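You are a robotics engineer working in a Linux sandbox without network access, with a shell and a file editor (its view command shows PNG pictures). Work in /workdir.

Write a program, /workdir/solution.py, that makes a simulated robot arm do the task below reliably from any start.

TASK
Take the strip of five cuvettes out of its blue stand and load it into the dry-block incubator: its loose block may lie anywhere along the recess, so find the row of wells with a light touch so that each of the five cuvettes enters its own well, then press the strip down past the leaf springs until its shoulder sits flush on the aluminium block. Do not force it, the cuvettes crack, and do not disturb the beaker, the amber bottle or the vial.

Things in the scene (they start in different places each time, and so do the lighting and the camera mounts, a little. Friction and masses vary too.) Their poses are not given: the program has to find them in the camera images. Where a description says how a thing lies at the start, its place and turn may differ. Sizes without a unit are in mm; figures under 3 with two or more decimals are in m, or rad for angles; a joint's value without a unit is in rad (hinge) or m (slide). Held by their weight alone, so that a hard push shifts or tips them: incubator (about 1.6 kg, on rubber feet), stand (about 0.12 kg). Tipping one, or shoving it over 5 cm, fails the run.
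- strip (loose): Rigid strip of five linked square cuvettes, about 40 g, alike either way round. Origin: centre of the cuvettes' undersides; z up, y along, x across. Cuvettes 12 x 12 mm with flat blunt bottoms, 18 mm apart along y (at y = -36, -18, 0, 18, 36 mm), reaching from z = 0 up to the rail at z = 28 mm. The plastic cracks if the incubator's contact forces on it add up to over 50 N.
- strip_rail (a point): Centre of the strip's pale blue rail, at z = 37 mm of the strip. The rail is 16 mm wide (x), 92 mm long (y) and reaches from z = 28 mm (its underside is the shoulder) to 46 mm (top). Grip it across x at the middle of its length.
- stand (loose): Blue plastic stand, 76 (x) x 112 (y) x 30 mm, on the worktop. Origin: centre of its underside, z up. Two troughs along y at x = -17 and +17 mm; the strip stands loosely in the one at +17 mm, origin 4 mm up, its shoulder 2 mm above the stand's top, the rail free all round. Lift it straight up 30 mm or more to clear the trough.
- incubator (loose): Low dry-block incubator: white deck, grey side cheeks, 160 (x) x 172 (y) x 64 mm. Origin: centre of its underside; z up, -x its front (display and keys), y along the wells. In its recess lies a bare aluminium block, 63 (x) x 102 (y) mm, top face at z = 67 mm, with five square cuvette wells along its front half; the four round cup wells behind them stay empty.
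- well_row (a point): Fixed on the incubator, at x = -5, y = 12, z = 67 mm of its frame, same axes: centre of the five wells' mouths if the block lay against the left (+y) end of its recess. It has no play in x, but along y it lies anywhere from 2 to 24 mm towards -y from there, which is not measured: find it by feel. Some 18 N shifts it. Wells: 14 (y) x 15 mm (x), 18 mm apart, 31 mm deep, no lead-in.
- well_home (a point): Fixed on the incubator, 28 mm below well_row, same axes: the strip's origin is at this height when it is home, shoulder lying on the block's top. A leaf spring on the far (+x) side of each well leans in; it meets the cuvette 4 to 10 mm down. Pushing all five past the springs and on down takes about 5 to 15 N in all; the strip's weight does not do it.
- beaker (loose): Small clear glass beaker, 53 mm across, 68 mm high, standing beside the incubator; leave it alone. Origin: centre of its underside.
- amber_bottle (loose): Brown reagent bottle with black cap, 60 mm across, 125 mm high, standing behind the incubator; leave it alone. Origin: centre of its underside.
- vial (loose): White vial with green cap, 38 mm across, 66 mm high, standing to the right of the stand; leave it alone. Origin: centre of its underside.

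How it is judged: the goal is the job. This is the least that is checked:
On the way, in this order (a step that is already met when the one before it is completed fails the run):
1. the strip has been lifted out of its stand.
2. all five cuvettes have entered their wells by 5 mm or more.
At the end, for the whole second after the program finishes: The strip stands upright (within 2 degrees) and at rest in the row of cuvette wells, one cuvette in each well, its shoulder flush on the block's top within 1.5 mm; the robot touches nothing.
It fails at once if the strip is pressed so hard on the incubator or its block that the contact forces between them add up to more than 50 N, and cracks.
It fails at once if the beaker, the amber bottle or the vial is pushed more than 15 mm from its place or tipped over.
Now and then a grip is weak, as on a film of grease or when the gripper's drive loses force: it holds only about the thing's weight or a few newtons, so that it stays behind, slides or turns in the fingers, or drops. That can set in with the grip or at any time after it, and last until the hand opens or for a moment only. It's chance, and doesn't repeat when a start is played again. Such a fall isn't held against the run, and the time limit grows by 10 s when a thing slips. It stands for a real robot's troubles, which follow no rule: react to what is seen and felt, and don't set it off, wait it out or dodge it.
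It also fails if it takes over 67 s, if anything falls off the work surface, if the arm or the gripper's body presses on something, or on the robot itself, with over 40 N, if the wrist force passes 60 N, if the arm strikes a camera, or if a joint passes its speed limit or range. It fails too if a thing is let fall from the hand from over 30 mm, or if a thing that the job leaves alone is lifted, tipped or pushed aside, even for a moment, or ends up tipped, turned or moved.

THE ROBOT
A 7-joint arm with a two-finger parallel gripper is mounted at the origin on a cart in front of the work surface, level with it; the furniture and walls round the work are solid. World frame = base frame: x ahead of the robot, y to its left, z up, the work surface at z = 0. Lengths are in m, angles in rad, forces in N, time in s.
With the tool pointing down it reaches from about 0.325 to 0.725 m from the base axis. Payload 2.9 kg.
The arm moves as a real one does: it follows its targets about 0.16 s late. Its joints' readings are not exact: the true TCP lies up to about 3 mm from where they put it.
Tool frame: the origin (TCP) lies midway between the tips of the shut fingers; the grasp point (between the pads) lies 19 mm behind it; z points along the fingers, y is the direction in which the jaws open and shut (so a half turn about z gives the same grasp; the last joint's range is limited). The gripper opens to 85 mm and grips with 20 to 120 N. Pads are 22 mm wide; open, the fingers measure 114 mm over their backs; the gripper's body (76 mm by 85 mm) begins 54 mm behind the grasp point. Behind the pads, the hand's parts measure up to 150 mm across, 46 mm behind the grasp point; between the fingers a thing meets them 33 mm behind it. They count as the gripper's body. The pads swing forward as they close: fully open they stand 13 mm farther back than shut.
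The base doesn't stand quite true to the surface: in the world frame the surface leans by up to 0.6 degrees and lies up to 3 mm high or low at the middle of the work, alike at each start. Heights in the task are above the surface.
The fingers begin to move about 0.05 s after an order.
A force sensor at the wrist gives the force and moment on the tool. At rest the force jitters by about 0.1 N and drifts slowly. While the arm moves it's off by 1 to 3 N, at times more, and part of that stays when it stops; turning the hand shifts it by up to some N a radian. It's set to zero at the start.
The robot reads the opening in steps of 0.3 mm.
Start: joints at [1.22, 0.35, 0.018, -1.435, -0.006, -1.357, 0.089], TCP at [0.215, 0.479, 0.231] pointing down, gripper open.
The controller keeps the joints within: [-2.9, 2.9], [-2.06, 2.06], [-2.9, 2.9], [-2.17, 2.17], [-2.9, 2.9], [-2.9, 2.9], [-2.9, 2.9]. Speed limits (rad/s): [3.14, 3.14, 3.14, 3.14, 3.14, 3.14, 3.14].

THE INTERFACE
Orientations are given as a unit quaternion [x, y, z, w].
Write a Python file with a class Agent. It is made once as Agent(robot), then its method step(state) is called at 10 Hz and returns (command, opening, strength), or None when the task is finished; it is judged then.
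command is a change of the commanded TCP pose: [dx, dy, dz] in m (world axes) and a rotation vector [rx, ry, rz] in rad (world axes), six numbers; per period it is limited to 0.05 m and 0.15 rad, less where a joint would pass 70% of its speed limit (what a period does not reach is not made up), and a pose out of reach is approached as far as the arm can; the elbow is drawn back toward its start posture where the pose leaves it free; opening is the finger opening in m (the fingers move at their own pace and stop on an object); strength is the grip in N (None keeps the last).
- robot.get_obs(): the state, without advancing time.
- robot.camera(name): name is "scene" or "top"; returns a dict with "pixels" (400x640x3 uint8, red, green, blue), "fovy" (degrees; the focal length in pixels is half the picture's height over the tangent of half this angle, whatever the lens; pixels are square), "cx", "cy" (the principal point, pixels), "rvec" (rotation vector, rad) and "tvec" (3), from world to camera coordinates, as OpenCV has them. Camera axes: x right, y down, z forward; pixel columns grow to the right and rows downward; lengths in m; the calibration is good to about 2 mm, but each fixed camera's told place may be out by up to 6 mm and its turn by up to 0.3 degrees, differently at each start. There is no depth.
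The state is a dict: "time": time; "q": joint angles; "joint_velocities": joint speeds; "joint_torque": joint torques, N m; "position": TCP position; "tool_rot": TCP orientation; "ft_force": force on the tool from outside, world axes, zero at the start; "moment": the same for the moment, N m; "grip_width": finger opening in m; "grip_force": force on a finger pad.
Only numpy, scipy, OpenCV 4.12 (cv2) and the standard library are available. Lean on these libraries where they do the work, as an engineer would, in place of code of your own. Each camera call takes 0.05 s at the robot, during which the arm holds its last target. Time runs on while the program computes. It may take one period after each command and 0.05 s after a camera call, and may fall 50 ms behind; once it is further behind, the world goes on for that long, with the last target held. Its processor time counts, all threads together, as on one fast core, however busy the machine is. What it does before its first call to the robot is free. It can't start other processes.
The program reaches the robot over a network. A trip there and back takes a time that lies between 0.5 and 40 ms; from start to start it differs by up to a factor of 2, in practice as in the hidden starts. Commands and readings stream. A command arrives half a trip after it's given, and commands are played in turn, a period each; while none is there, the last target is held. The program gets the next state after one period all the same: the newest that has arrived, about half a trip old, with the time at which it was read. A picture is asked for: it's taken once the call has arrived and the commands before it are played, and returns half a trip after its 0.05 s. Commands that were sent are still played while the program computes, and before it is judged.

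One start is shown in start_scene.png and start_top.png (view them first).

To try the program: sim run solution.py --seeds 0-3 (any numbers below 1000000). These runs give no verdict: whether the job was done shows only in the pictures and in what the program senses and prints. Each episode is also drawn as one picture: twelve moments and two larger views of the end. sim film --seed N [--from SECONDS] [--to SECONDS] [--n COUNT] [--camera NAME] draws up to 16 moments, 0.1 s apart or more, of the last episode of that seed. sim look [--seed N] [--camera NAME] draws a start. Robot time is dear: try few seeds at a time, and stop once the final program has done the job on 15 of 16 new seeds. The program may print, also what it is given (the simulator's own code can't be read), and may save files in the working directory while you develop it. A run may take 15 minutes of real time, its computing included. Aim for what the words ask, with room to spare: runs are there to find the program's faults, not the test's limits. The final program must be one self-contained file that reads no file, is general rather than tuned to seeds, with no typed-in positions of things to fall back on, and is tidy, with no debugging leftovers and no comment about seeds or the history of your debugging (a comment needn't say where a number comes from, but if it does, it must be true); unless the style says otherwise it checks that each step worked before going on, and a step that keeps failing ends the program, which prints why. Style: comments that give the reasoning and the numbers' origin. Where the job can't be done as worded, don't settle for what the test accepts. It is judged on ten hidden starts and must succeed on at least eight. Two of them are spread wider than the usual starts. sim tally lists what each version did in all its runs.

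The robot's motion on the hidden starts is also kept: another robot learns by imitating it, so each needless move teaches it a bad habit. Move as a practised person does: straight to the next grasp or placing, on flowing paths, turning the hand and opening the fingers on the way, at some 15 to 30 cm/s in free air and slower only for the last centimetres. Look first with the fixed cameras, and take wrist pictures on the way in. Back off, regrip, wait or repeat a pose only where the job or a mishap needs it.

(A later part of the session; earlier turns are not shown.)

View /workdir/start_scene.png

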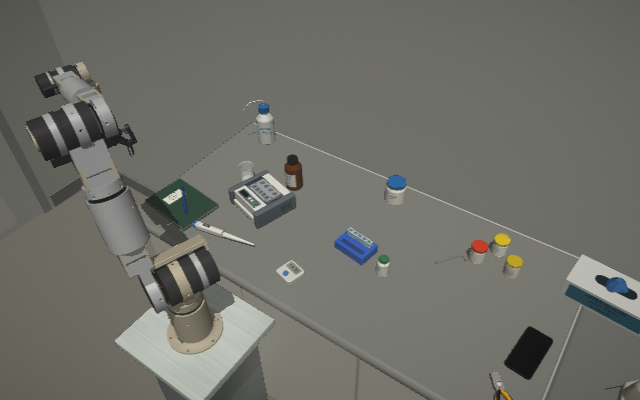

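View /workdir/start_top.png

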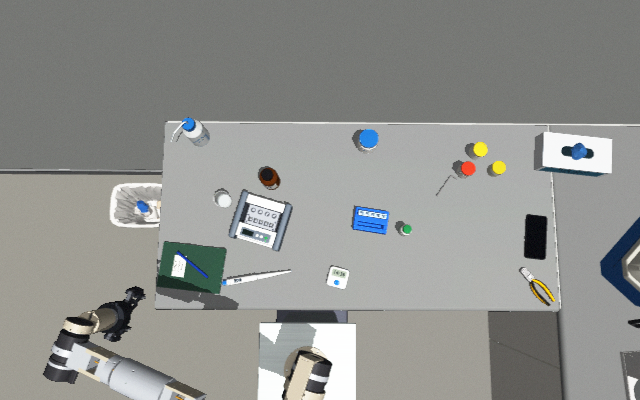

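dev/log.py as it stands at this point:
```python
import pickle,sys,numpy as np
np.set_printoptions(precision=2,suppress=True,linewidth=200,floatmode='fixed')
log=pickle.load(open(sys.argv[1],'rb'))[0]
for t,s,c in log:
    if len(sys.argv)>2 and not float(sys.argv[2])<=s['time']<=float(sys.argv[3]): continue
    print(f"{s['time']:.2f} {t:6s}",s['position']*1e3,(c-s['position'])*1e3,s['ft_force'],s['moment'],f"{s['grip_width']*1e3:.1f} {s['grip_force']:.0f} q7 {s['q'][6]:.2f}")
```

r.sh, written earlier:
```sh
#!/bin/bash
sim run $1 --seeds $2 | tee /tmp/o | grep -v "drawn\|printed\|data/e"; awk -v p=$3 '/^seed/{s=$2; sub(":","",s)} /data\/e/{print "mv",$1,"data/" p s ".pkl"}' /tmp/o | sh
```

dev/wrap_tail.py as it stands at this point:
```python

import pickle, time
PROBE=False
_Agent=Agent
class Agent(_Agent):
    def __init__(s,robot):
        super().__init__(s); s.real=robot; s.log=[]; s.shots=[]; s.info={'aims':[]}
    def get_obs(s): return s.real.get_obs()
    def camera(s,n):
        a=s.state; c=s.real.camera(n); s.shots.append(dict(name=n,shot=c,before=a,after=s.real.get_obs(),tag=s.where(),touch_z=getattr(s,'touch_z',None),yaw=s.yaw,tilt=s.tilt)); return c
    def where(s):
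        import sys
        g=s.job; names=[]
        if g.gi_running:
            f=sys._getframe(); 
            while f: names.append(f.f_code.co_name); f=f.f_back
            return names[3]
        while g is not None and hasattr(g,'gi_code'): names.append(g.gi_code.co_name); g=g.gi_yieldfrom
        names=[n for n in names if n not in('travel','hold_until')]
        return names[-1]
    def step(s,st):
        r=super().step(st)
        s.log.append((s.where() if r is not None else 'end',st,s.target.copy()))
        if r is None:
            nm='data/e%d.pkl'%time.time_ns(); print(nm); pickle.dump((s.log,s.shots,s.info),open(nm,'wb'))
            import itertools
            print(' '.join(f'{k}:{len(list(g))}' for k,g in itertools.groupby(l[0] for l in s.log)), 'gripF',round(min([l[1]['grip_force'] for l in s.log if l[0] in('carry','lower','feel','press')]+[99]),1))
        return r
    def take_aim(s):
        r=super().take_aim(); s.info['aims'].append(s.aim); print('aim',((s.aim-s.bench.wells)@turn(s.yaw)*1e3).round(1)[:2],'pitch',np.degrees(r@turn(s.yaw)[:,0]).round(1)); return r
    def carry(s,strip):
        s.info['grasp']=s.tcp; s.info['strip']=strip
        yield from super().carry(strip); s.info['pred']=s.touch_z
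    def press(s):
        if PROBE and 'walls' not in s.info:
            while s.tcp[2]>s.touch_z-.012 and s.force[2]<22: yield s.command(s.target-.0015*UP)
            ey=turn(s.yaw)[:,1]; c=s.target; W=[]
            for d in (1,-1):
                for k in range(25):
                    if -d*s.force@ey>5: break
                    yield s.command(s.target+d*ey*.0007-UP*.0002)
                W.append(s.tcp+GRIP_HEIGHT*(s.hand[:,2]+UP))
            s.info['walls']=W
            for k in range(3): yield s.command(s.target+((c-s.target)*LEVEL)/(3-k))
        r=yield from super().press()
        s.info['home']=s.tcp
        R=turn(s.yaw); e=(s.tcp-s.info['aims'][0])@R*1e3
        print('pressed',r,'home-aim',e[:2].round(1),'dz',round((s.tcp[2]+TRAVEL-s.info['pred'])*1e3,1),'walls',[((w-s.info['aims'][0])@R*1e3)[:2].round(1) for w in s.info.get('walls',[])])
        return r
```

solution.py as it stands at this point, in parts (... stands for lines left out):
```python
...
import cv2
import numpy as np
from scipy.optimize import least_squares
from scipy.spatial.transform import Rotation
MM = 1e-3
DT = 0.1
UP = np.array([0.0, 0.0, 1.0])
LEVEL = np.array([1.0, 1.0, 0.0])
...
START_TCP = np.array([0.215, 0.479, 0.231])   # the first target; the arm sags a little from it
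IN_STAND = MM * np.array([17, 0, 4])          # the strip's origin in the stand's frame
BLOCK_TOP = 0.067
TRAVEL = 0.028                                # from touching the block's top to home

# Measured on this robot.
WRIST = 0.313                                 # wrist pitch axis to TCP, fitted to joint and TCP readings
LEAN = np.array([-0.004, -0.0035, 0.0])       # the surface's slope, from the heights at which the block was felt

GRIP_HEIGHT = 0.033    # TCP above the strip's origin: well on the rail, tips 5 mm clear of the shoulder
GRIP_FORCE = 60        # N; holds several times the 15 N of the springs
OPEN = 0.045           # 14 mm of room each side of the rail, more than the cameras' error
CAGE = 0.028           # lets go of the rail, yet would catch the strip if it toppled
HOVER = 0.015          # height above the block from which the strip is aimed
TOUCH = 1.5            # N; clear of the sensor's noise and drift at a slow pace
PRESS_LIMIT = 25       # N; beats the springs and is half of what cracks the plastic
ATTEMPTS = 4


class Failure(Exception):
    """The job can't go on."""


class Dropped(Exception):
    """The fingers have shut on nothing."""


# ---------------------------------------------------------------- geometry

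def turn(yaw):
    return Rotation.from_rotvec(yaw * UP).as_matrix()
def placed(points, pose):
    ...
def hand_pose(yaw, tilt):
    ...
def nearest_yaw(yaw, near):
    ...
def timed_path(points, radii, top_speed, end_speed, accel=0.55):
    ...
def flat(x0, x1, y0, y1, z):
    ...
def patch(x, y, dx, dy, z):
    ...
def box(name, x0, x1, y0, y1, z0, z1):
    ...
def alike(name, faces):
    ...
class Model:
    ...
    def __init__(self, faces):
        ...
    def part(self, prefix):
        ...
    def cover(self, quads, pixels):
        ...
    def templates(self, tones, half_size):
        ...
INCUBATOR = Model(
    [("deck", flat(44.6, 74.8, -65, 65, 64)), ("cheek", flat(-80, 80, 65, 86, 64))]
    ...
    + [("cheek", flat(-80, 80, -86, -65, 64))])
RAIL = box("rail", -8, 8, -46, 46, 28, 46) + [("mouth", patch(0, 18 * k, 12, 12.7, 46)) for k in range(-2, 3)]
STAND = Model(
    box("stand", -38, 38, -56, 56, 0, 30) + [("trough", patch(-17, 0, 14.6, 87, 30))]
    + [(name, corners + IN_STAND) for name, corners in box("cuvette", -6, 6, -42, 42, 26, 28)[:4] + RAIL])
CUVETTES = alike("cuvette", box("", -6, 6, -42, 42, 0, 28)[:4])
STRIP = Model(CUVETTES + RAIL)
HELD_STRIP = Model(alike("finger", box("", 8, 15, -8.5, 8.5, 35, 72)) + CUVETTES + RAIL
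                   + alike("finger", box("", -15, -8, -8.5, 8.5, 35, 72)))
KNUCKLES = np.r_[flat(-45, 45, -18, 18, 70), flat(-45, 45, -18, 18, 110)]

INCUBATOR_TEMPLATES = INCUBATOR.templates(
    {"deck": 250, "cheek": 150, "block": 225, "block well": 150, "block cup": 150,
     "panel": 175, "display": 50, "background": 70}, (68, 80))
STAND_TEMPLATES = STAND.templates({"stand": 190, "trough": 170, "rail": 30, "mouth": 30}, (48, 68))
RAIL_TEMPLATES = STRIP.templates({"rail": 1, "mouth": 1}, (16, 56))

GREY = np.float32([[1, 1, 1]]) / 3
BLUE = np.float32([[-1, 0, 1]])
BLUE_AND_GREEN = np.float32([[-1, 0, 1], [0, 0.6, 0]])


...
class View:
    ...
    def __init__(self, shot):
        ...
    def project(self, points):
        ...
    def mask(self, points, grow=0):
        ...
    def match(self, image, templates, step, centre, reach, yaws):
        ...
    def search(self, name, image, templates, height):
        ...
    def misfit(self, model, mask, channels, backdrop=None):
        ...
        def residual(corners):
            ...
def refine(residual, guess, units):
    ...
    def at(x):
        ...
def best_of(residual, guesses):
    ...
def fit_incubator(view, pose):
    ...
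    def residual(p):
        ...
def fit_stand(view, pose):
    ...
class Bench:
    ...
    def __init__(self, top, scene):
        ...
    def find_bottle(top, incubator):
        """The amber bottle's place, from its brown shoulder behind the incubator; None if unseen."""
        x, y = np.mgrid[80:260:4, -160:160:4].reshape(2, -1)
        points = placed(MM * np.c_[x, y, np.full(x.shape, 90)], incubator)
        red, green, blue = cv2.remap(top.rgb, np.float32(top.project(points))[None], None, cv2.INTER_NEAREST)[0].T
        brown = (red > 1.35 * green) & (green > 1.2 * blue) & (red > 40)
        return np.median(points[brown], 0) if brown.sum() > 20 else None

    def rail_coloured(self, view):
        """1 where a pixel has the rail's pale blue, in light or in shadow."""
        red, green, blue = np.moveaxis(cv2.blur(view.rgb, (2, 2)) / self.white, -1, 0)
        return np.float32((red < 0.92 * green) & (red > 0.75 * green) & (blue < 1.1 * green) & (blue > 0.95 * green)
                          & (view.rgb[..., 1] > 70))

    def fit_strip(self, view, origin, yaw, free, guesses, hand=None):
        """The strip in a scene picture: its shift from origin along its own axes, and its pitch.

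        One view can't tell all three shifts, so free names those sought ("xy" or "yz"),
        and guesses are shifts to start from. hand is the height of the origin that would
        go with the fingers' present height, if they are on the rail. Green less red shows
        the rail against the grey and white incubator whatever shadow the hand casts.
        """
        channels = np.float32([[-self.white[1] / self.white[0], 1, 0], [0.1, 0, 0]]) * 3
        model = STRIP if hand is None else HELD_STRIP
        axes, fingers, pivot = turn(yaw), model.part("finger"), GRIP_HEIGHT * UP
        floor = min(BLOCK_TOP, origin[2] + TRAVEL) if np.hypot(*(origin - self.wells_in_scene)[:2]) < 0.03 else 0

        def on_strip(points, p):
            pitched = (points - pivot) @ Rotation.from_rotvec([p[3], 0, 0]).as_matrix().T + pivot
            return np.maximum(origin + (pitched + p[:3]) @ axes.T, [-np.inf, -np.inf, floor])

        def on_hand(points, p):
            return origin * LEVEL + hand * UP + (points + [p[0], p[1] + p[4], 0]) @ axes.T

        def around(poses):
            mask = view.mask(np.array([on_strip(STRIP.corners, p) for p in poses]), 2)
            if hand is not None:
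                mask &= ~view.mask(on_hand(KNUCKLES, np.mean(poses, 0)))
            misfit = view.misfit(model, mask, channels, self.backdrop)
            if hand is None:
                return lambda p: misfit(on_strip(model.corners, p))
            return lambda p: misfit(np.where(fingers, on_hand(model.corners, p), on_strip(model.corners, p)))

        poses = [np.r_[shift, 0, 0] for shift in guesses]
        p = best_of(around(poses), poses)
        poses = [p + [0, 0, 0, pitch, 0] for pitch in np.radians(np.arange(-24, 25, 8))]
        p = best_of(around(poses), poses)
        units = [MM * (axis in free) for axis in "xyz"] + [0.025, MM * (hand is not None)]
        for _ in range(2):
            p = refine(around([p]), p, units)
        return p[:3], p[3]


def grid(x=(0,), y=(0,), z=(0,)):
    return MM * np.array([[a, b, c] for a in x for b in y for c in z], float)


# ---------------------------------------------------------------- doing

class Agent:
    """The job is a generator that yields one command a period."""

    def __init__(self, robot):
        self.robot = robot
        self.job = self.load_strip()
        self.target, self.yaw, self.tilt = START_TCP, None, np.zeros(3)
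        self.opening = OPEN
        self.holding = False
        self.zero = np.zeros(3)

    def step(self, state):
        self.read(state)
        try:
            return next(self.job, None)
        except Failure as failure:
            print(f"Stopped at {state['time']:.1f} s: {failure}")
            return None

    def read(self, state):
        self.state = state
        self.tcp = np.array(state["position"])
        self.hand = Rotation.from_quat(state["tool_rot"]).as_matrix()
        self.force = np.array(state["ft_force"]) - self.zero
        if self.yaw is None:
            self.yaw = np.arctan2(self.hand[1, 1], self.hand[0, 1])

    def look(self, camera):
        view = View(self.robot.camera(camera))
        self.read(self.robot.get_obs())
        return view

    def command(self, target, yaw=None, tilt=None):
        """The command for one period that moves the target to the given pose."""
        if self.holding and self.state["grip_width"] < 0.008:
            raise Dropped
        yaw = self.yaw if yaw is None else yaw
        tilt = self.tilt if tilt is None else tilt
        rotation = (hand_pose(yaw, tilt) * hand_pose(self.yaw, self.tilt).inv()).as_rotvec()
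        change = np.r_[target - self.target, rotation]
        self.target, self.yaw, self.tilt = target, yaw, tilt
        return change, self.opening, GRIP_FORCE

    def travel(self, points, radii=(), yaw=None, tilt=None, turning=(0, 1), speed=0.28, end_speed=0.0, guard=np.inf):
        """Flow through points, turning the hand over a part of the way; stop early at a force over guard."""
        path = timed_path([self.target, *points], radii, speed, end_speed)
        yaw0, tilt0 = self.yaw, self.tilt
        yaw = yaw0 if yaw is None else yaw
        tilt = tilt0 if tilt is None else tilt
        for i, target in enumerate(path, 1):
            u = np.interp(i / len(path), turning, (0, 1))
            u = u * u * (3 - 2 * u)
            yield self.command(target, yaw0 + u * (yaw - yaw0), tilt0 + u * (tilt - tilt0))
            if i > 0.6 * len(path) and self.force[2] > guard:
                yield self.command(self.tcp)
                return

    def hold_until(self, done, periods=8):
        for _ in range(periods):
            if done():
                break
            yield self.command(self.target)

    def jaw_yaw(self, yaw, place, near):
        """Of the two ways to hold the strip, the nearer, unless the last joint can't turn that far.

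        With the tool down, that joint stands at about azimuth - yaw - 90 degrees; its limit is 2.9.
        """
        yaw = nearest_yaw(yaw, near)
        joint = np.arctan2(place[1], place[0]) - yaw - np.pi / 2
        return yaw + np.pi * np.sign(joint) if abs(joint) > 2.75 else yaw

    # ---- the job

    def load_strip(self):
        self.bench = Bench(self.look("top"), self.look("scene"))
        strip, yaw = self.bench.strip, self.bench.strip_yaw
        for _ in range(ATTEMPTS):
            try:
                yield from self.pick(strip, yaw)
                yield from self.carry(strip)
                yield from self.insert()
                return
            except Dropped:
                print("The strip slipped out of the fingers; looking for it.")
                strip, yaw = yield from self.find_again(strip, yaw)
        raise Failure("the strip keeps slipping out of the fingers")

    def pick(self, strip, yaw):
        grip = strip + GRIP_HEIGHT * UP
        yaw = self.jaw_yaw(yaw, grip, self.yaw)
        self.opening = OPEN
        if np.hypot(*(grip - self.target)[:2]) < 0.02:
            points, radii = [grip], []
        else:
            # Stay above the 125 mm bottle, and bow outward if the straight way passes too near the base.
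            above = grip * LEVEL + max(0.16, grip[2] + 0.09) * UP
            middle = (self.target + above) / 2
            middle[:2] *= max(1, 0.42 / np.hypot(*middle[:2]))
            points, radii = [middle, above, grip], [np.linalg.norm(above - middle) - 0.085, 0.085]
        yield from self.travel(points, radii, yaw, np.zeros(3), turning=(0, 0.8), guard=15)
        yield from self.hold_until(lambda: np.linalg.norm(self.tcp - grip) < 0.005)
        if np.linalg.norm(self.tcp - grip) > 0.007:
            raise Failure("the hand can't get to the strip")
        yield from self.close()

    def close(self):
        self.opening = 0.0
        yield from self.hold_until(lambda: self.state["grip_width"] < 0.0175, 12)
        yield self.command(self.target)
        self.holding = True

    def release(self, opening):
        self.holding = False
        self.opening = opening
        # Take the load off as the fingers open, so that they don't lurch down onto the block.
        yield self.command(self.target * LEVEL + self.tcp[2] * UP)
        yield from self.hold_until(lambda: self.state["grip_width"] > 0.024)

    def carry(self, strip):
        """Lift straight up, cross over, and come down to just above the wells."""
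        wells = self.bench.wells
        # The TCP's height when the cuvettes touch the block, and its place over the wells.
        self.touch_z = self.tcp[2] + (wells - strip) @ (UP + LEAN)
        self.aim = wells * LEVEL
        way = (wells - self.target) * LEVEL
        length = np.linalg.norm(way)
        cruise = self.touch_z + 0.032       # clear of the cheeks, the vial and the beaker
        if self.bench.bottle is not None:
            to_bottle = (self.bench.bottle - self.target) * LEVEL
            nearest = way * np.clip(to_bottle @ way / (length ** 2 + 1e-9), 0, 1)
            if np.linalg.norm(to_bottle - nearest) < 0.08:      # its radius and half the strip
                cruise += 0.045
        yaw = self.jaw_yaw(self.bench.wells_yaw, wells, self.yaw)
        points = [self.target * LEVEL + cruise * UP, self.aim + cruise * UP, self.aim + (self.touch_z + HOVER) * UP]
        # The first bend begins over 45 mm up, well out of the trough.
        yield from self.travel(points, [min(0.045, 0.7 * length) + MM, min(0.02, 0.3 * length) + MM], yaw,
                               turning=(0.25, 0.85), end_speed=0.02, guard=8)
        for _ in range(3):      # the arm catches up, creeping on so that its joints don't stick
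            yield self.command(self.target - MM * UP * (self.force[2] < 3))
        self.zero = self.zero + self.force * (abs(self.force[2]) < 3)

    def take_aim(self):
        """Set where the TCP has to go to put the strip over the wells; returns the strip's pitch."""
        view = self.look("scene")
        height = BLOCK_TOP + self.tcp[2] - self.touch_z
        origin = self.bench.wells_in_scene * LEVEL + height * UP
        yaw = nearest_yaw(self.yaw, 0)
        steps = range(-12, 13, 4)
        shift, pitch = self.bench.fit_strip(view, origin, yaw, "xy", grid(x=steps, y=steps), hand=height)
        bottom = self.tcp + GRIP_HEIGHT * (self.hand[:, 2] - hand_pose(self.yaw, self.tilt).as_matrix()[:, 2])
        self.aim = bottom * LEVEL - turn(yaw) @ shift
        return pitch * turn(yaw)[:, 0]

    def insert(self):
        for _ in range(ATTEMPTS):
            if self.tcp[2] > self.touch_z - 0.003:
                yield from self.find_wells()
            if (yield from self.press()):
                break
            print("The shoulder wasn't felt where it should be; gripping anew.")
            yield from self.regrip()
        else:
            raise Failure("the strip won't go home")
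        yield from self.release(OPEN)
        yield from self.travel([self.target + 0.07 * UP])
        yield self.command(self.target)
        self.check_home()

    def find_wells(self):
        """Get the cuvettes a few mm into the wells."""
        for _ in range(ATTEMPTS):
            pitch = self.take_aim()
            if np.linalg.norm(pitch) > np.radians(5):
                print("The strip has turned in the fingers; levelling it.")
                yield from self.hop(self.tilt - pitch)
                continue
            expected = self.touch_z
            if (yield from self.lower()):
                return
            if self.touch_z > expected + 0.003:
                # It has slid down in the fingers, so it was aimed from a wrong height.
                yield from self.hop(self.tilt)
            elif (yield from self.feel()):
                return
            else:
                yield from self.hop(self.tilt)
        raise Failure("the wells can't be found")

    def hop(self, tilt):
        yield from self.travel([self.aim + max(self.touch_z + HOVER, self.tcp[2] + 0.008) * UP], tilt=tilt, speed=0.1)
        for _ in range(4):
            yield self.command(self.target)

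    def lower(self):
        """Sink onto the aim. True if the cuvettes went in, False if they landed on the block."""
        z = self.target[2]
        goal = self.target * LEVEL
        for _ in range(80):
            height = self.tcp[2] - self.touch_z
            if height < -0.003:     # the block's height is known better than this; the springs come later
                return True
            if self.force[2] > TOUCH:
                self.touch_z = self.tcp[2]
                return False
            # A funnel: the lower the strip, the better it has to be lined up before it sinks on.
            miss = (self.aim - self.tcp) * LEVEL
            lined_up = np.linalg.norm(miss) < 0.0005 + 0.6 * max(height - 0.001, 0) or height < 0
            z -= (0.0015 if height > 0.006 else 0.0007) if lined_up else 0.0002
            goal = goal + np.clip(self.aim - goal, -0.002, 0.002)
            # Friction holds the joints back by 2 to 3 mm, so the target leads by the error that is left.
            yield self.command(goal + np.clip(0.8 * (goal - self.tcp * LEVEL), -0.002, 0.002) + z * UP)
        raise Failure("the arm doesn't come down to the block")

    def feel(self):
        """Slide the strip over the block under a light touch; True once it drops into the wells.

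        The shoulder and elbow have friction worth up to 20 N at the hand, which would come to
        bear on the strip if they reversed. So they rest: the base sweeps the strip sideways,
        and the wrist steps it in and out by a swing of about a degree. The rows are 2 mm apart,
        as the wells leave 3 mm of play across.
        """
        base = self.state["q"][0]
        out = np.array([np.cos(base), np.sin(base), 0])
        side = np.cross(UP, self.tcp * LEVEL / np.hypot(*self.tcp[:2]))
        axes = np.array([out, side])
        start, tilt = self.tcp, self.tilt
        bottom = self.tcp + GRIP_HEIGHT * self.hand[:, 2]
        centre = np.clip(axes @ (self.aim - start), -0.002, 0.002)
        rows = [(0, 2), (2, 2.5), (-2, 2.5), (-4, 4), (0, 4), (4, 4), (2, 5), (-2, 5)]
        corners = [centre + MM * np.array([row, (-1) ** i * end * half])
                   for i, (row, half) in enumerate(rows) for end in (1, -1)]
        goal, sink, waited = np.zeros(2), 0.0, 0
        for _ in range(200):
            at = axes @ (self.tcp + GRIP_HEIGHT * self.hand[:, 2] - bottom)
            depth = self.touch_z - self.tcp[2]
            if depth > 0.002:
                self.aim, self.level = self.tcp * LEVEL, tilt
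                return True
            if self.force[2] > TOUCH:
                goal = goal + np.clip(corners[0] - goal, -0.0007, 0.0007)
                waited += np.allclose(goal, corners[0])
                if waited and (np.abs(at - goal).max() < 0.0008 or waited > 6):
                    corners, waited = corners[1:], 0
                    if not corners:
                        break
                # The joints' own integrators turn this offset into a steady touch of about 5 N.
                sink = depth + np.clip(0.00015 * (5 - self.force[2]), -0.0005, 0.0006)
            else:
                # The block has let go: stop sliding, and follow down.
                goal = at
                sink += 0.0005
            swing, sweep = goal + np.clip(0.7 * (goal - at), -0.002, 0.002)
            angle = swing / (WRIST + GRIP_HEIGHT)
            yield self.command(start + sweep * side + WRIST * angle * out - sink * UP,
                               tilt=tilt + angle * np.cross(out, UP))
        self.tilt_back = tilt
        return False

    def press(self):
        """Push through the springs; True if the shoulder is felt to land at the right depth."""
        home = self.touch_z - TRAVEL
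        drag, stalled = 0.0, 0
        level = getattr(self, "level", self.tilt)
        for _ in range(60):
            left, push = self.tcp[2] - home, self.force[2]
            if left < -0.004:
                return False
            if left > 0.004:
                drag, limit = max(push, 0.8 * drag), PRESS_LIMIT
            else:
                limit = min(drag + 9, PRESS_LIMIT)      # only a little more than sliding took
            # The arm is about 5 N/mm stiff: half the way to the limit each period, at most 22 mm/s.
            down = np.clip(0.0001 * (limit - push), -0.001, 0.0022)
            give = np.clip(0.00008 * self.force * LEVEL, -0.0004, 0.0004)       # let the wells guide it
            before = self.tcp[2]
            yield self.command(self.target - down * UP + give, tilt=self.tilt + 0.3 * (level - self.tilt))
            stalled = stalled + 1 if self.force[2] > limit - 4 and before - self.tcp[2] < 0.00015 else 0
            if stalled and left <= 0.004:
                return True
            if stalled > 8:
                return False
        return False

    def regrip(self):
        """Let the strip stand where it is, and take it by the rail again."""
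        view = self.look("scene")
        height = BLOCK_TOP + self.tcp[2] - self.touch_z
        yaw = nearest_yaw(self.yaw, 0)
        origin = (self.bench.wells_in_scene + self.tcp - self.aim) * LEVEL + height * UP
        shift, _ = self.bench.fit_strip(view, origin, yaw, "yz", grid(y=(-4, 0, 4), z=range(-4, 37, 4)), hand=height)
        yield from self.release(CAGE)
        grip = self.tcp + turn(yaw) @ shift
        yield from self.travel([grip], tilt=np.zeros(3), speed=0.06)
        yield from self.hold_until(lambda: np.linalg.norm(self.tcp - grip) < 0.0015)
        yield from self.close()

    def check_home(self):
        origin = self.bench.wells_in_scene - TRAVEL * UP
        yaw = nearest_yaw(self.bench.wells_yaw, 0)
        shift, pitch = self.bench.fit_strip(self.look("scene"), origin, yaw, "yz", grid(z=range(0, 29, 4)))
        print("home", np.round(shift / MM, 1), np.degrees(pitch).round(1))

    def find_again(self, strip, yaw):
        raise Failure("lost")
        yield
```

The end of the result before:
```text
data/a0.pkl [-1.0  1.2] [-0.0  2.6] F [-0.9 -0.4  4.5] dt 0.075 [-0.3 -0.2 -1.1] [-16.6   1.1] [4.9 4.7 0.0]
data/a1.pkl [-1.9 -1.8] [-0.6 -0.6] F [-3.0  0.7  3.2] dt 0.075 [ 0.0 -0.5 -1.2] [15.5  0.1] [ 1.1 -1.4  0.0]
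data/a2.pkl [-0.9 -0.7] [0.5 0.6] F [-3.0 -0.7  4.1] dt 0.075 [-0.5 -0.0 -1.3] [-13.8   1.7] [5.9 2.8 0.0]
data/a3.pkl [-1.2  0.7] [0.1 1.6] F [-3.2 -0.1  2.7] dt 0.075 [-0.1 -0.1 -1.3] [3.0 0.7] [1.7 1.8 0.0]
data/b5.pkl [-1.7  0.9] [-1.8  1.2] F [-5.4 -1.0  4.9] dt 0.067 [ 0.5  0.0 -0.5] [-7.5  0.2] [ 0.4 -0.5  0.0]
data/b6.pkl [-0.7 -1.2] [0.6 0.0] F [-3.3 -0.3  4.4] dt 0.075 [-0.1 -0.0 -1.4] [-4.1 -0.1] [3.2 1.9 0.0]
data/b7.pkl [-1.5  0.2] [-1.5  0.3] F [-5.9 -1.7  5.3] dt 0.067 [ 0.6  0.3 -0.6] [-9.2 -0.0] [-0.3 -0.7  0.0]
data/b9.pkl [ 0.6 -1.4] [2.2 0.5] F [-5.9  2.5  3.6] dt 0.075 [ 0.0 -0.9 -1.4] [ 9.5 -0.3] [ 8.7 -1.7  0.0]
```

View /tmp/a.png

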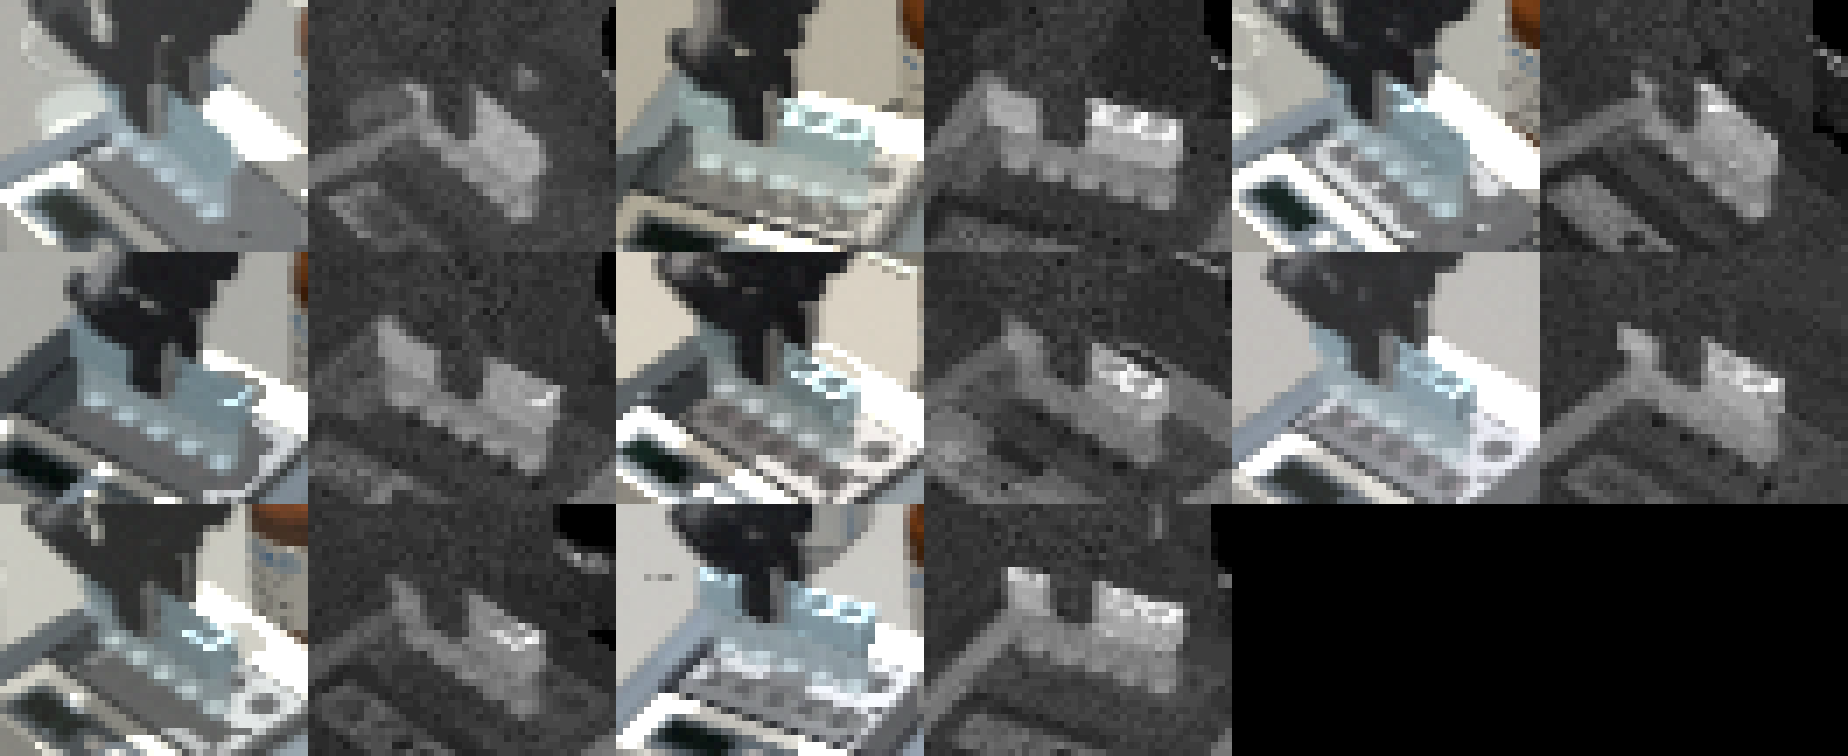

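```bash
cd /workdir; python3 dev/log.py data/b8.pkl 4.3 6 | cut -c1-130; python3 - <<'E'
s=open('solution.py').read()
head=s[:s.index("    def rail_coloured(self, view):")]
head=head.replace('''RAIL_TEMPLATES = STRIP.templates({"rail": 1, "mouth": 1}, (16, 56))''','''RAIL_TEMPLATES = STRIP.templates({"rail": 245, "mouth": 140, "background": 170}, (10, 48))''')
head=head.replace('''GRIP_HEIGHT = 0.033    # TCP above the strip's origin: well on the rail, tips 5 mm clear of the shoulder''','''GRIP_HEIGHT = 0.034    # TCP above the strip's origin: well on the rail, tips 6 mm clear of the shoulder''')
head=head.replace("HOVER = 0.015 ","HOVER = 0.018 ").replace("PRESS_LIMIT = 25       # N; beats the springs and is half of what cracks the plastic","PRESS_LIMIT = 22       # N; beats the springs and is under half of what cracks the plastic")
head=head.replace('''GRIP_FORCE = 60        # N; holds several times the 15 N of the springs
''','''GRIP_FORCE = 60        # N; holds several times the 15 N of the springs
''')
head=head.replace('''HELD_STRIP = Model(alike("finger", box("", 8, 15, -8.5, 8.5, 35, 72)) + CUVETTES + RAIL
                   + alike("finger", box("", -15, -8, -8.5, 8.5, 35, 72)))''','''HELD_STRIP = Model(alike("finger", box("", 8, 15, -8.5, 8.5, 36, 72)) + CUVETTES + RAIL
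                   + alike("finger", box("", -15, -8, -8.5, 8.5, 36, 72)))''')
head=head.replace('''    """The fingers have shut on nothing."""''','''    """The fingers don't hold the rail."""''')
tail='''    def rail_coloured(self, view):
        """The pixels that have the rail's pale blue, in light or in shadow."""
        red, green, blue = np.moveaxis(cv2.blur(view.rgb, (2, 2)) / self.white, -1, 0)
        return ((0.75 * green < red) & (red < 0.91 * green) & (0.97 * green < blue) & (blue < 1.1 * green)
                & (view.rgb[..., 1] > 70))

    def rail_at(self, scene, strip, yaw):
        """Whether the rail still shows about where the strip stood."""
        rail = np.array([corners for _, corners in RAIL]) @ turn(yaw).T + strip + self.disparity / 2
        return self.rail_coloured(scene)[scene.mask(rail)].mean() > 0.3

    def find_strip(self, top, scene):
        """Origin and yaw of the strip wherever it has come to stand, with the arm out of the way.

        The rail's colour gives a line of sight in the scene picture. Along it, at the heights
        a strip could stand at, the top picture is searched for the rail's five mouths.
        """
        work = scene.mask(flat(200, 800, -500, 500, 50))
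        coloured = cv2.morphologyEx(np.uint8(self.rail_coloured(scene) & work), cv2.MORPH_OPEN, np.ones((3, 3)))
        count, _, stats, centres = cv2.connectedComponentsWithStats(coloured)
        if count < 2:
            raise Failure("the strip has fallen and can't be seen")
        ray = np.linalg.solve(scene.matrix[:, :3], [*centres[1 + stats[1:, cv2.CC_STAT_AREA].argmax()], 1])
        grey, found = cv2.transform(top.rgb, GREY), []
        for height in (0.002, 0.03, 0.05, BLOCK_TOP):
            rail = scene.eye + ray * (height + 0.037 - scene.eye[2]) / ray[2] - self.disparity
            found.append((*top.match(grey, RAIL_TEMPLATES, 0.002, rail + 0.009 * UP, 0.02,
                                     np.radians(np.arange(-90, 90, 3))), height))
        score, pose, height = max(found, key=lambda f: f[0])
        if score < 0.5:
            raise Failure("the strip has fallen on its side, where the fingers can't take it across the rail")
        # It is on the top camera's line of sight through the rail; the scene camera tells how high.
        sight = np.r_[pose[:2], height + 0.046] - top.eye
        origin = np.r_[pose[:2], height] + self.disparity
        for reach in (32, 4):
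            shift, pitch = self.fit_strip(scene, origin, pose[2], "z", grid(z=range(-reach, reach + 1, 4)))
            origin = origin + sight * shift[2] / sight[2]
        if abs(pitch) > np.radians(12) or origin[2] < -0.01:
            raise Failure("the strip has fallen and doesn't stand upright")
        return np.maximum(origin - self.disparity / 2, [-np.inf, -np.inf, 0]), pose[2]

    def fit_strip(self, view, origin, yaw, free, guesses, hand=None, gap=0.0):
        """The strip in a scene picture: its shift from origin along its own axes, and its pitch.

        One view can't tell all three shifts, so free names the axes sought, and guesses are
        shifts to start from. If the fingers are about the rail, hand is the height at which
        they would hold the origin, and gap their distance from the rail. Green less red shows
        the rail against the grey and white incubator whatever shadow the hand casts.
        """
        channels = 3 * np.float32([[-self.white[1] / self.white[0], 1, 0], [0.1, 0, 0]])
        model = STRIP if hand is None else HELD_STRIP
        axes, pivot = turn(yaw), GRIP_HEIGHT * UP
        fingers = model.corners + gap * np.sign(model.corners) * [1, 0, 0]
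        over_wells = np.hypot(*(origin - self.wells_in_scene)[:2]) < 0.02
        hidden_below = [-np.inf, -np.inf, BLOCK_TOP if over_wells else -np.inf]

        # p holds the three shifts, the pitch, and the fingers' place along the rail.
        def on_strip(points, p):
            pitched = (points - pivot) @ Rotation.from_rotvec([p[3], 0, 0]).as_matrix().T + pivot
            return np.maximum(origin + (pitched + p[:3]) @ axes.T, hidden_below)

        def on_hand(points, p):
            return origin * LEVEL + hand * UP + (points + [p[0], p[1] + p[4], 0]) @ axes.T

        def residual_around(poses):
            mask = view.mask(np.array([on_strip(STRIP.corners, p) for p in poses]), 2)
            if hand is None:
                misfit = view.misfit(model, mask, channels, self.backdrop)
                return lambda p: misfit(on_strip(model.corners, p))
            misfit = view.misfit(model, mask & ~view.mask(on_hand(KNUCKLES, np.mean(poses, 0))), channels, self.backdrop)
            return lambda p: misfit(np.where(model.part("finger"), on_hand(fingers, p), on_strip(model.corners, p)))

        poses = [np.r_[shift, 0, 0] for shift in guesses]
        p = best_of(residual_around(poses), poses)
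        poses = [p + [0, 0, 0, pitch, 0] for pitch in np.radians(np.arange(-24, 25, 8))]
        p = best_of(residual_around(poses), poses)
        units = [MM * (axis in free) for axis in "xyz"] + [0.025, MM * (hand is not None)]
        for _ in range(2):      # the second time with the mask where the first found the strip
            p = refine(residual_around([p]), p, units)
        return p[:3], p[3]


def grid(x=(0,), y=(0,), z=(0,)):
    return MM * np.array([[a, b, c] for a in x for b in y for c in z], float)


# ---------------------------------------------------------------- doing

class Agent:
    """The job is a generator that yields one command a period."""

    def __init__(self, robot):
        self.robot = robot
        self.job = self.load_strip()
        self.bench = None
        # The commanded pose.
        self.target, self.yaw, self.tilt = START_TCP, None, np.zeros(3)
        self.opening = OPEN
        self.holding = False
        self.force_zero = np.zeros(3)
        self.aim = None         # where the TCP puts the strip over the wells, with z = 0
        self.block_z = None     # the TCP's height when a strip held as intended meets the block's top
        self.touch_z = None     # the same for the strip as it really sits in the fingers
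        self.upright = None     # the hand's tilt at which the strip stands upright

    def step(self, state):
        self.state = state
        self.tcp = np.array(state["position"])
        self.hand = Rotation.from_quat(state["tool_rot"]).as_matrix()
        self.force = np.array(state["ft_force"]) - self.force_zero
        if self.yaw is None:
            self.yaw = np.arctan2(self.hand[1, 1], self.hand[0, 1])
        try:
            return next(self.job, None)
        except Failure as failure:
            print(f"Stopped at {state['time']:.1f} s: {failure}.")
            return None

    # ---- moving

    def look(self, camera):
        return View(self.robot.camera(camera))

    def command(self, target, yaw=None, tilt=None):
        """The command for one period that moves the target to the given pose."""
        if self.holding and self.state["grip_width"] < 0.009:
            raise Dropped
        yaw = self.yaw if yaw is None else yaw
        tilt = self.tilt if tilt is None else tilt
        rotation = (hand_pose(yaw, tilt) * hand_pose(self.yaw, self.tilt).inv()).as_rotvec()
        change = np.r_[target - self.target, rotation]
        self.target, self.yaw, self.tilt = target, yaw, tilt
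        return change, self.opening, GRIP_FORCE

    def travel(self, points, radii=(), yaw=None, tilt=None, turning=(0, 1), speed=0.28, end_speed=0.0):
        """Flow through points, turning the hand over a part of the way. Stops on meeting something from above."""
        path = timed_path([self.target, *points], radii, speed, end_speed)
        yaw0, tilt0 = self.yaw, self.tilt
        yaw = yaw0 if yaw is None else yaw
        tilt = tilt0 if tilt is None else tilt
        for i, target in enumerate(path, 1):
            if target[2] < self.target[2] - MM and self.force[2] > 8:
                yield self.command(self.tcp)
                return
            u = np.interp(i / len(path), turning, (0, 1))
            u = u * u * (3 - 2 * u)
            yield self.command(target, yaw0 + u * (yaw - yaw0), tilt0 + u * (tilt - tilt0))

    def hold(self, periods, until=lambda: False):
        for _ in range(periods):
            if until():
                break
            yield self.command(self.target)

    def jaw_yaw(self, yaw, place):
        """Of the two ways to hold the strip, the nearer, unless the last joint can't turn that far.

        With the tool down, that joint stands at about azimuth - yaw - 90 degrees; its limit is 2.9.
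        """
        yaw = nearest_yaw(yaw, self.yaw)
        joint = np.arctan2(place[1], place[0]) - yaw - np.pi / 2
        return yaw + np.pi * np.sign(joint) if abs(joint) > 2.75 else yaw

    def grip_is_weak(self):
        return self.state["grip_force"] < GRIP_FORCE / 3

    def close(self):
        """Shut the fingers on the rail, and once more if the grip comes out weak."""
        for retry in (False, True):
            if retry:
                print("The grip is weak; gripping anew.")
                yield from self.release(CAGE, rise=0)
            self.opening = 0.0
            yield from self.hold(12, until=lambda: self.state["grip_width"] < 0.0175)
            yield from self.hold(3, until=lambda: not self.grip_is_weak())
            if not 0.009 < self.state["grip_width"] < 0.0175:       # the 16 mm rail reads 14 to 16 mm
                raise Dropped
            if not self.grip_is_weak():
                break
        self.holding = True

    def release(self, opening, rise=0.002):
        """Open, rising a little: a loaded hand would lurch down when the strip no longer props it."""
        self.holding = False
        yield self.command(self.target * LEVEL + (self.tcp[2] + rise) * UP)
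        for _ in range(8):
            if self.force[2] < 16:
                break
            yield self.command(self.target + MM * UP)
        self.opening = opening
        yield from self.hold(8, until=lambda: self.state["grip_width"] > 0.024)

    # ---- the job

    def load_strip(self):
        self.bench = Bench(self.look("top"), self.look("scene"))
        strip, yaw = self.bench.strip, self.bench.strip_yaw
        for _ in range(ATTEMPTS):
            try:
                yield from self.pick(strip, yaw)
                in_wells = np.hypot(*(strip - self.bench.wells)[:2]) < 0.01 and strip[2] < BLOCK_TOP - 0.003
                if not in_wells:
                    yield from self.carry()
                yield from self.insert()
            except Dropped:
                print("The fingers don't hold the strip; looking for it.")
                strip, yaw = yield from self.find_again(strip, yaw)
                continue
            proud = self.height_above_home()
            if proud < 0.002:
                print("The strip is home.")
                return
            print(f"The strip stands {proud / MM:.0f} mm proud; pressing it again.")
            strip, yaw = self.target * LEVEL + (BLOCK_TOP - TRAVEL + proud) * UP, self.bench.wells_yaw
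        raise Failure("the strip isn't home after several attempts")

    def pick(self, strip, yaw):
        grip = strip + GRIP_HEIGHT * UP
        self.opening = OPEN
        if np.hypot(*(grip - self.target)[:2]) < 0.02:
            points, radii = [grip * LEVEL + self.target[2] * UP, grip], [0.02]
        else:
            # Stay above the 125 mm bottle, and bow outward if the straight way passes too near the base.
            above = grip * LEVEL + max(0.16, grip[2] + 0.09) * UP
            middle = (self.target + above) / 2
            middle[:2] *= max(1, 0.42 / np.hypot(*middle[:2]))
            points, radii = [middle, above, grip], [max(np.linalg.norm(above - middle) - 0.085, MM), 0.085]
        yield from self.travel(points, radii, self.jaw_yaw(yaw, grip), np.zeros(3), turning=(0, 0.8))
        yield from self.hold(8, until=lambda: np.linalg.norm(self.tcp - grip) < 0.005)
        if np.linalg.norm(self.tcp - grip) > 0.007:
            raise Dropped
        yield from self.close()
        self.block_z = self.touch_z = self.tcp[2] + (self.bench.wells - strip) @ (UP + LEAN)
        self.aim, self.upright = self.tcp * LEVEL, np.zeros(3)

    def carry(self):
        """Lift straight up, cross over, and come down to just above the wells."""
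        here, self.aim = self.target * LEVEL, self.bench.wells * LEVEL
        way = self.aim - here
        length = np.linalg.norm(way) + MM
        cruise = self.block_z + 0.035       # clear of the cheeks, the vial and the beaker
        if self.bench.bottle is not None:
            to_bottle = self.bench.bottle * LEVEL - here
            passing = np.linalg.norm(to_bottle - way * np.clip(to_bottle @ way / length ** 2, 0, 1))
            if passing < 0.08:              # the bottle's radius and half the strip
                cruise += 0.04
        points = [here + cruise * UP, self.aim + cruise * UP, self.aim + (self.block_z + HOVER) * UP]
        # The first bend begins over 45 mm up, well out of the trough.
        yield from self.travel(points, [min(0.045, 0.7 * length), min(0.02, 0.3 * length)],
                               self.jaw_yaw(self.bench.wells_yaw, self.aim), turning=(0.25, 0.85), end_speed=0.02)
        # The arm catches up, creeping on so that its joints don't stick. In the air, the force should be nil.
        for _ in range(3):
            yield self.command(self.target - MM * UP * (self.force[2] < TOUCH))
        if self.force[2] < TOUCH:
            self.force_zero = self.force_zero + self.force

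    def insert(self):
        for _ in range(ATTEMPTS):
            if self.tcp[2] > self.touch_z - 0.003:
                yield from self.find_wells()
            if (yield from self.press()):
                break
            print("The strip slips or sticks short of home; gripping anew.")
            yield from self.regrip()
        else:
            raise Failure("the strip won't go home")
        yield from self.release(OPEN)
        yield from self.travel([self.target + 0.07 * UP])
        yield from self.hold(1)

    def find_wells(self):
        """Get the cuvettes a few mm into the wells."""
        for _ in range(ATTEMPTS + 1):
            pitch = self.take_aim()
            if np.linalg.norm(pitch) > np.radians(4):
                print("The strip has turned in the fingers; levelling it.")
                self.upright = self.upright - pitch
            else:
                expected = self.touch_z
                if (yield from self.lower()):
                    return
                # A strip that lands early has slid down in the fingers, and was aimed from a wrong height.
                well_aimed = self.touch_z < expected + 0.003 and np.hypot(*(self.aim - self.tcp)[:2]) < 0.003
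                if well_aimed and (yield from self.feel()):
                    return
            yield from self.travel([self.target * LEVEL + max(self.touch_z + 0.012, self.tcp[2]) * UP + MM * UP],
                                   tilt=self.upright, speed=0.05)
            yield from self.hold(5)
        raise Failure("the wells can't be found")

    def take_aim(self):
        """Set the aim from a picture of the strip over the wells; returns its pitch as a rotation vector."""
        origin = self.bench.wells_in_scene + (self.tcp[2] - self.touch_z) * UP
        yaw, steps = nearest_yaw(self.yaw, 0), range(-12, 13, 4)
        shift, pitch = self.bench.fit_strip(self.look("scene"), origin, yaw, "xy", grid(x=steps, y=steps),
                                            hand=BLOCK_TOP + self.tcp[2] - self.block_z)
        self.aim = self.tcp * LEVEL - turn(yaw) @ shift
        return pitch * turn(yaw)[:, 0]

    def lower(self):
        """Sink onto the aim. True if the cuvettes went in, False if they landed on the block."""
        for _ in range(80):
            height = self.tcp[2] - self.touch_z
            if height < -0.003:     # the block's height is known better than this; the springs come later
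                return True
            if self.force[2] > TOUCH:
                self.touch_z = self.tcp[2]
                return False
            # A funnel: the lower the strip, the better it has to be lined up to sink on.
            miss = np.hypot(*(self.aim - self.tcp)[:2])
            lined_up = height < 0 or miss < 0.0006 + 0.6 * max(height - 0.001, 0)
            down = (0.0018 if height > 0.008 else 0.0008) if lined_up else 0.0002
            # The target mustn't run far ahead of a sticking joint, or the landing would be hard.
            z = max(self.target[2] - down, self.tcp[2] - 0.002 - 0.4 * max(height, 0))
            # Spread over the descent, the correction needs no joint to reverse.
            across = (self.aim - self.target * LEVEL) * np.clip(down / max(self.target[2] - self.touch_z - 0.005, MM), 0.25, 1)
            yield self.command(self.target * LEVEL + across + min(z, self.target[2]) * UP)
        raise Failure("the arm doesn't come down to the block")

    def feel(self):
        """Slide the strip over the block under a light touch; True once it drops into the wells.

        The shoulder and elbow have friction worth up to 20 N at the hand, which would come to
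        bear on the strip if they reversed. So they rest: the base sweeps the strip sideways,
        and the wrist steps it in and out by a swing of under a degree. The rows are 2 mm apart,
        as the wells leave 3 mm of play across.
        """
        base = self.state["q"][0]
        out = np.array([np.cos(base), np.sin(base), 0])
        side = np.cross(UP, self.tcp * LEVEL / np.hypot(*self.tcp[:2]))
        start, pointing = self.tcp, self.hand[:, 2]
        aim_out, aim_side = np.array([out, side]) @ (self.aim - start)
        first = 1 if aim_side > 0 else -1
        rows = [(0, 2), (2, 2.5), (-2, 2.5), (-4, 4), (0, 4), (4, 4)]
        corners = [(aim_out + MM * row, aim_side + MM * half * first * end * (-1) ** i)
                   for i, (row, half) in enumerate(rows) for end in (1, -1)]
        swing = lead = sink = at_side = 0.0
        for row, end in corners:
            heading = np.sign(end - at_side) * (abs(end - at_side) > MM)
            for _ in range(25):
                before = at_side
                at_out, at_side = np.array([out, side]) @ (self.tcp - start + GRIP_HEIGHT * (self.hand[:, 2] - pointing))
                depth = self.touch_z - self.tcp[2]
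                if depth > 0.002:
                    return True
                if self.force[2] > TOUCH:
                    to_go = heading * (end - at_side)
                    if to_go <= 0 and abs(row - at_out) < 0.0007:
                        break
                    swing += np.clip(row + np.clip(row - at_out, -0.003, 0.003) - swing, -MM, MM)
                    # The base is soft and sticks: lead it by more until it slides, by less once it does.
                    if to_go <= 0:
                        lead = 0.0
                    elif heading * (at_side - before) < 0.0004:
                        lead = heading * np.clip(heading * lead + 0.0012, 0.003, 0.01)
                    else:
                        lead = heading * max(0.7 * heading * lead, 0.002)
                    # The joints' own integrators turn this offset into a steady touch of about 5 N.
                    sink = depth + np.clip(0.00015 * (5 - self.force[2]), -0.0005, 0.0006)
                else:
                    # The block has let go: stop sliding, and follow down.
                    swing, lead, sink = at_out, 0.0, sink + 0.0007
                angle = swing / (WRIST + GRIP_HEIGHT)
                yield self.command(start + (at_side + lead) * side + WRIST * angle * out - sink * UP,
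                                   tilt=self.upright + angle * np.cross(out, UP))
        return False

    def press(self):
        """Push through the springs; True if the shoulder is felt to land at the right depth."""
        home = self.touch_z - TRAVEL
        drag, stalled = 0.0, 0
        for _ in range(60):
            left, push = self.tcp[2] - home, self.force[2]
            if left < -0.003 or stalled > 5 or self.grip_is_weak():
                break
            if left > 0.004:
                drag, limit = max(push, 0.8 * drag), PRESS_LIMIT
            else:
                limit = min(drag + 9, PRESS_LIMIT)      # only a little more than sliding took
            # The arm is about 5 N/mm stiff: go half the way to the limit each period.
            down = np.clip(0.0001 * (limit - push), -0.001, 0.0022)
            give = np.clip(0.00008 * self.force * LEVEL, -0.0004, 0.0004)       # let the wells guide it
            before = self.tcp[2]
            yield self.command(self.target - down * UP + give, tilt=self.tilt + 0.3 * (self.upright - self.tilt))
            stalled = stalled + 1 if self.force[2] > limit - 4 and before - self.tcp[2] < 0.00015 else 0
            if stalled and abs(left) <= 0.003:
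                return True
        return False

    def height_above_home(self):
        """How far the released strip is seen to stand above home, at the higher of its ends."""
        yaw = self.bench.wells_yaw
        # The springs hold it against the wells' front walls, 1.5 mm from their centres.
        origin = self.bench.wells_in_scene + turn(yaw) @ [-0.0015, 0, -TRAVEL]
        shift, pitch = self.bench.fit_strip(self.look("scene"), origin, nearest_yaw(yaw, 0), "yz", grid(z=range(0, 29, 4)))
        return shift[2] + 0.046 * max(abs(pitch) - np.radians(2), 0)       # the fit's pitch is good to 2 degrees

    # ---- mishaps

    def regrip(self):
        """Let the strip stand where it is, in the wells or on the block, and take it by the rail again."""
        yield self.command(self.target * LEVEL + self.tcp[2] * UP)
        held_at = self.tcp * LEVEL
        yield from self.release(CAGE)
        yield from self.hold(2)
        yaw, rise = nearest_yaw(self.yaw, 0), self.tcp[2] - self.block_z
        shift, _ = self.bench.fit_strip(self.look("scene"), self.bench.wells_in_scene + held_at - self.aim, yaw, "yz",
                                        grid(y=(-6, 0, 6), z=range(-28, 5, 4)),
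                                        hand=BLOCK_TOP + rise, gap=(CAGE - 0.016) / 2)
        grip = held_at + turn(yaw) @ [0, shift[1], 0] + (self.block_z + np.clip(shift[2], -TRAVEL, 0)) * UP
        self.upright = np.zeros(3)
        yield from self.travel([grip], tilt=self.upright, speed=0.06)
        yield from self.hold(10, until=lambda: np.linalg.norm(self.tcp - grip) < 0.001)
        yield from self.close()
        self.touch_z = self.block_z + self.tcp[2] - grip[2]

    def find_again(self, strip, yaw):
        """Where the strip is now: where it was if it stayed behind, else wherever it fell."""
        just_lifted = self.holding and np.hypot(*(self.tcp - strip)[:2]) < 0.03
        self.holding = False
        yield from self.hold(2)
        self.opening = OPEN
        if just_lifted and self.bench.rail_at(self.look("scene"), strip, yaw):
            return strip, yaw
        # From its start pose the arm hides nothing from either camera.
        above = self.target * LEVEL + max(0.18, self.target[2] + MM) * UP
        middle = (above + START_TCP) / 2
        middle[:2] *= max(1, 0.42 / np.hypot(*middle[:2]))
        yield from self.travel([above, middle, START_TCP], [0.03, 0.1], self.jaw_yaw(self.yaw, START_TCP),
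                               np.zeros(3), turning=(0.2, 1))
        return self.bench.find_strip(self.look("top"), self.look("scene"))
'''
open('solution.py','w').write(head+tail)
w=open('dev/wrap_tail.py').read()
a=w.index("        if PROBE");b=w.index("        r=yield from super().press()")
w=w[:a]+w[b:]
w=w.replace("def carry(s,strip):","def carry(s):").replace("; s.info['strip']=strip","").replace("super().carry(strip)","super().carry()").replace("'hold_until'","'hold'")
w=w.replace(""",'walls',[((w-s.info['aims'][0])@R*1e3)[:2].round(1) for w in s.info.get('walls',[])])""",""")""")
w+='''    def height_above_home(s):
        r=super().height_above_home(); print('proud',round(r*1e3,1)); return r
    def lower(s):
        r=yield from super().lower(); print('lower',r,((s.tcp-s.aim)@turn(s.yaw)*1e3)[:2].round(1)); return r
'''
open('dev/wrap_tail.py','w').write(w)
E
cat solution.py dev/wrap_tail.py > dev/exp.py;  dev/r.sh dev/exp.py 4,6,9,10,11,12 c
```

```text
4.31 pick   [ 390.43 -303.23   44.81] [ 1.17  3.49 -7.81] [ 0.54  0.02 -0.22] [-0.00  0.01  0.00] 45.1 0 q7 -2.01
4.41 close  [ 391.47 -301.08   40.57] [ 0.12  1.35 -3.57] [0.08 0.23 0.13] [-0.02 -0.00 -0.00] 45.1 0 q7 -2.01
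4.51 close  [ 391.77 -300.30   38.81] [-0.17  0.57 -1.81] [ 0.27 -0.08  0.16] [0.01 0.00 0.00] 42.5 0 q7 -2.00
4.61 close  [ 391.64 -299.92   37.58] [-0.04  0.19 -0.58] [-0.02  0.13  0.26] [-0.01 -0.01 -0.00] 27.9 0 q7 -2.00
4.71 close  [ 390.89 -299.35   36.90] [ 0.70 -0.38  0.10] [0.11 0.78 1.38] [ 0.06  0.01 -0.01] 14.6 60 q7 -1.99
4.81 carry  [ 391.20 -299.55   36.78] [ 0.39 -0.18  2.89] [-2.12  2.72 15.61] [ 0.46  0.42 -0.00] 14.6 62 q7 -1.98
4.91 carry  [ 391.00 -299.47   36.20] [ 0.60 -0.26 11.19] [0.22 0.15 7.56] [-0.03 -0.04 -0.00] 14.6 62 q7 -1.98
5.01 carry  [ 391.00 -299.54   35.88] [ 0.59 -0.20 24.49] [-0.12  0.01 -1.09] [-0.02 -0.01 -0.00] 15.7 9 q7 -1.97
5.11 carry  [ 390.66 -299.29   40.33] [ 0.93 -0.44 38.21] [ 0.13  0.16 -0.86] [-0.02 -0.05  0.00] 15.7 6 q7 -1.97
5.21 carry  [ 388.48 -297.85   49.21] [ 3.40 -0.66 48.10] [-0.22  0.32 -1.37] [ 0.01  0.00 -0.01] 15.7 6 q7 -1.96
5.31 carry  [ 389.43 -298.44   64.37] [ 3.62  4.97 46.96] [-0.13  0.07 -0.63] [-0.01 -0.02  0.01] 15.7 6 q7 -1.96
5.41 carry  [ 389.94 -298.08   81.38] [ 5.08 13.11 39.68] [ 0.28 -0.36 -0.41] [-0.01 -0.03  0.00] 15.7 6 q7 -1.95
5.51 carry  [ 389.96 -296.47   97.30] [ 7.95 23.99 29.87] [-0.06 -0.49 -0.33] [-0.04  0.00 -0.01] 15.7 6 q7 -1.93
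5.61 carry  [ 391.44 -290.78  110.24] [10.42 35.40 19.18] [-0.02 -1.05 -0.06] [-0.03  0.00  0.02] 15.7 6 q7 -1.91
5.71 carry  [ 394.96 -281.28  120.22] [12.05 48.12  9.21] [-0.46 -0.37 -0.91] [-0.02  0.03  0.01] 15.7 6 q7 -1.89
5.81 carry  [ 401.71 -268.74  127.93] [11.37 61.77  1.50] [1.00 0.11 0.57] [-0.05 -0.01  0.00] 15.7 6 q7 -1.86
5.91 carry  [ 406.16 -250.01  130.41] [13.06 69.55 -0.98] [-0.16 -0.56 -0.07] [-0.04  0.01 -0.00] 15.7 6 q7 -1.82
seed 4: ran (13.73 s, 0.17 s of it while the program computed)
  peaks (forces smoothed over 0.04 s; joint_speed as a share of its limit): {'wrist_N': 12.33, 'joint_speed': 0.33}
    aim [6.1 5.6] pitch 0.1
    lower True [-0. -0.]
    pressed True home-aim [-1.1 -0.5] dz -0.3
    proud 0.5
    The strip is home.
    pick:38 close:3 carry:28 lower:24 press:15 release:3 insert:9 end:1 gripF 60.5
seed 6: ran (12.98 s, 0.18 s of it while the program computed)
  peaks (forces smoothed over 0.04 s; joint_speed as a share of its limit): {'wrist_N': 15.7, 'joint_speed': 0.31}
    aim [-1.9 -1. ] pitch -0.0
    lower True [-0.1  0.2]
    pressed True home-aim [-0.7 -0.2] dz -0.2
    proud 0.2
    The strip is home.
    pick:39 close:3 carry:24 lower:19 press:15 release:3 insert:9 end:1 gripF 60.3
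seed 9: ran (13.17 s, 0.2 s of it while the program computed)
  peaks (forces smoothed over 0.04 s; joint_speed as a share of its limit): {'wrist_N': 10.23, 'joint_speed': 0.21}
    aim [-5.9  1.1] pitch -0.6
    lower True [-0. -0.]
    pressed True home-aim [-0.4 -0. ] dz -0.4
    proud 0.1
    The strip is home.
    pick:38 close:3 carry:26 lower:19 press:16 release:3 insert:9 end:1 gripF 60.3
seed 10: ran (13.34 s, 0.17 s of it while the program computed)
  peaks (forces smoothed over 0.04 s; joint_speed as a share of its limit): {'wrist_N': 13.68, 'joint_speed': 0.29}
    aim [-3.  -0.9] pitch 0.0
    lower False [-0.2  0.3]
    pressed True home-aim [-0.1  0.3] dz -0.2
    proud -0.3
    The strip is home.
    pick:39 close:3 carry:26 lower:14 feel:6 press:16 release:3 insert:9 end:1 gripF 59.9
seed 11: ran (14.32 s, 0.13 s of it while the program computed)
  peaks (forces smoothed over 0.04 s; joint_speed as a share of its limit): {'wrist_N': 13.82, 'joint_speed': 0.35}
    aim [8.7 6.6] pitch -0.2
    lower True [-0.  -0.1]
    pressed True home-aim [-0.9 -0.5] dz -0.5
    proud 0.5
    The strip is home.
    pick:40 close:3 carry:31 lower:24 press:16 release:3 insert:9 end:1 gripF 60.7
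seed 12: ran (13.72 s, 0.16 s of it while the program computed)
  peaks (forces smoothed over 0.04 s; joint_speed as a share of its limit): {'wrist_N': 15.29, 'joint_speed': 0.33}
    aim [-1.   0.6] pitch -0.3
    lower True [-0.1  0.1]
    pressed True home-aim [-1.  -0.3] dz -0.6
    proud 0.3
    The strip is home.
    pick:40 close:3 carry:30 lower:19 press:16 release:3 insert:9 end:1 gripF 61.2
6 run
```

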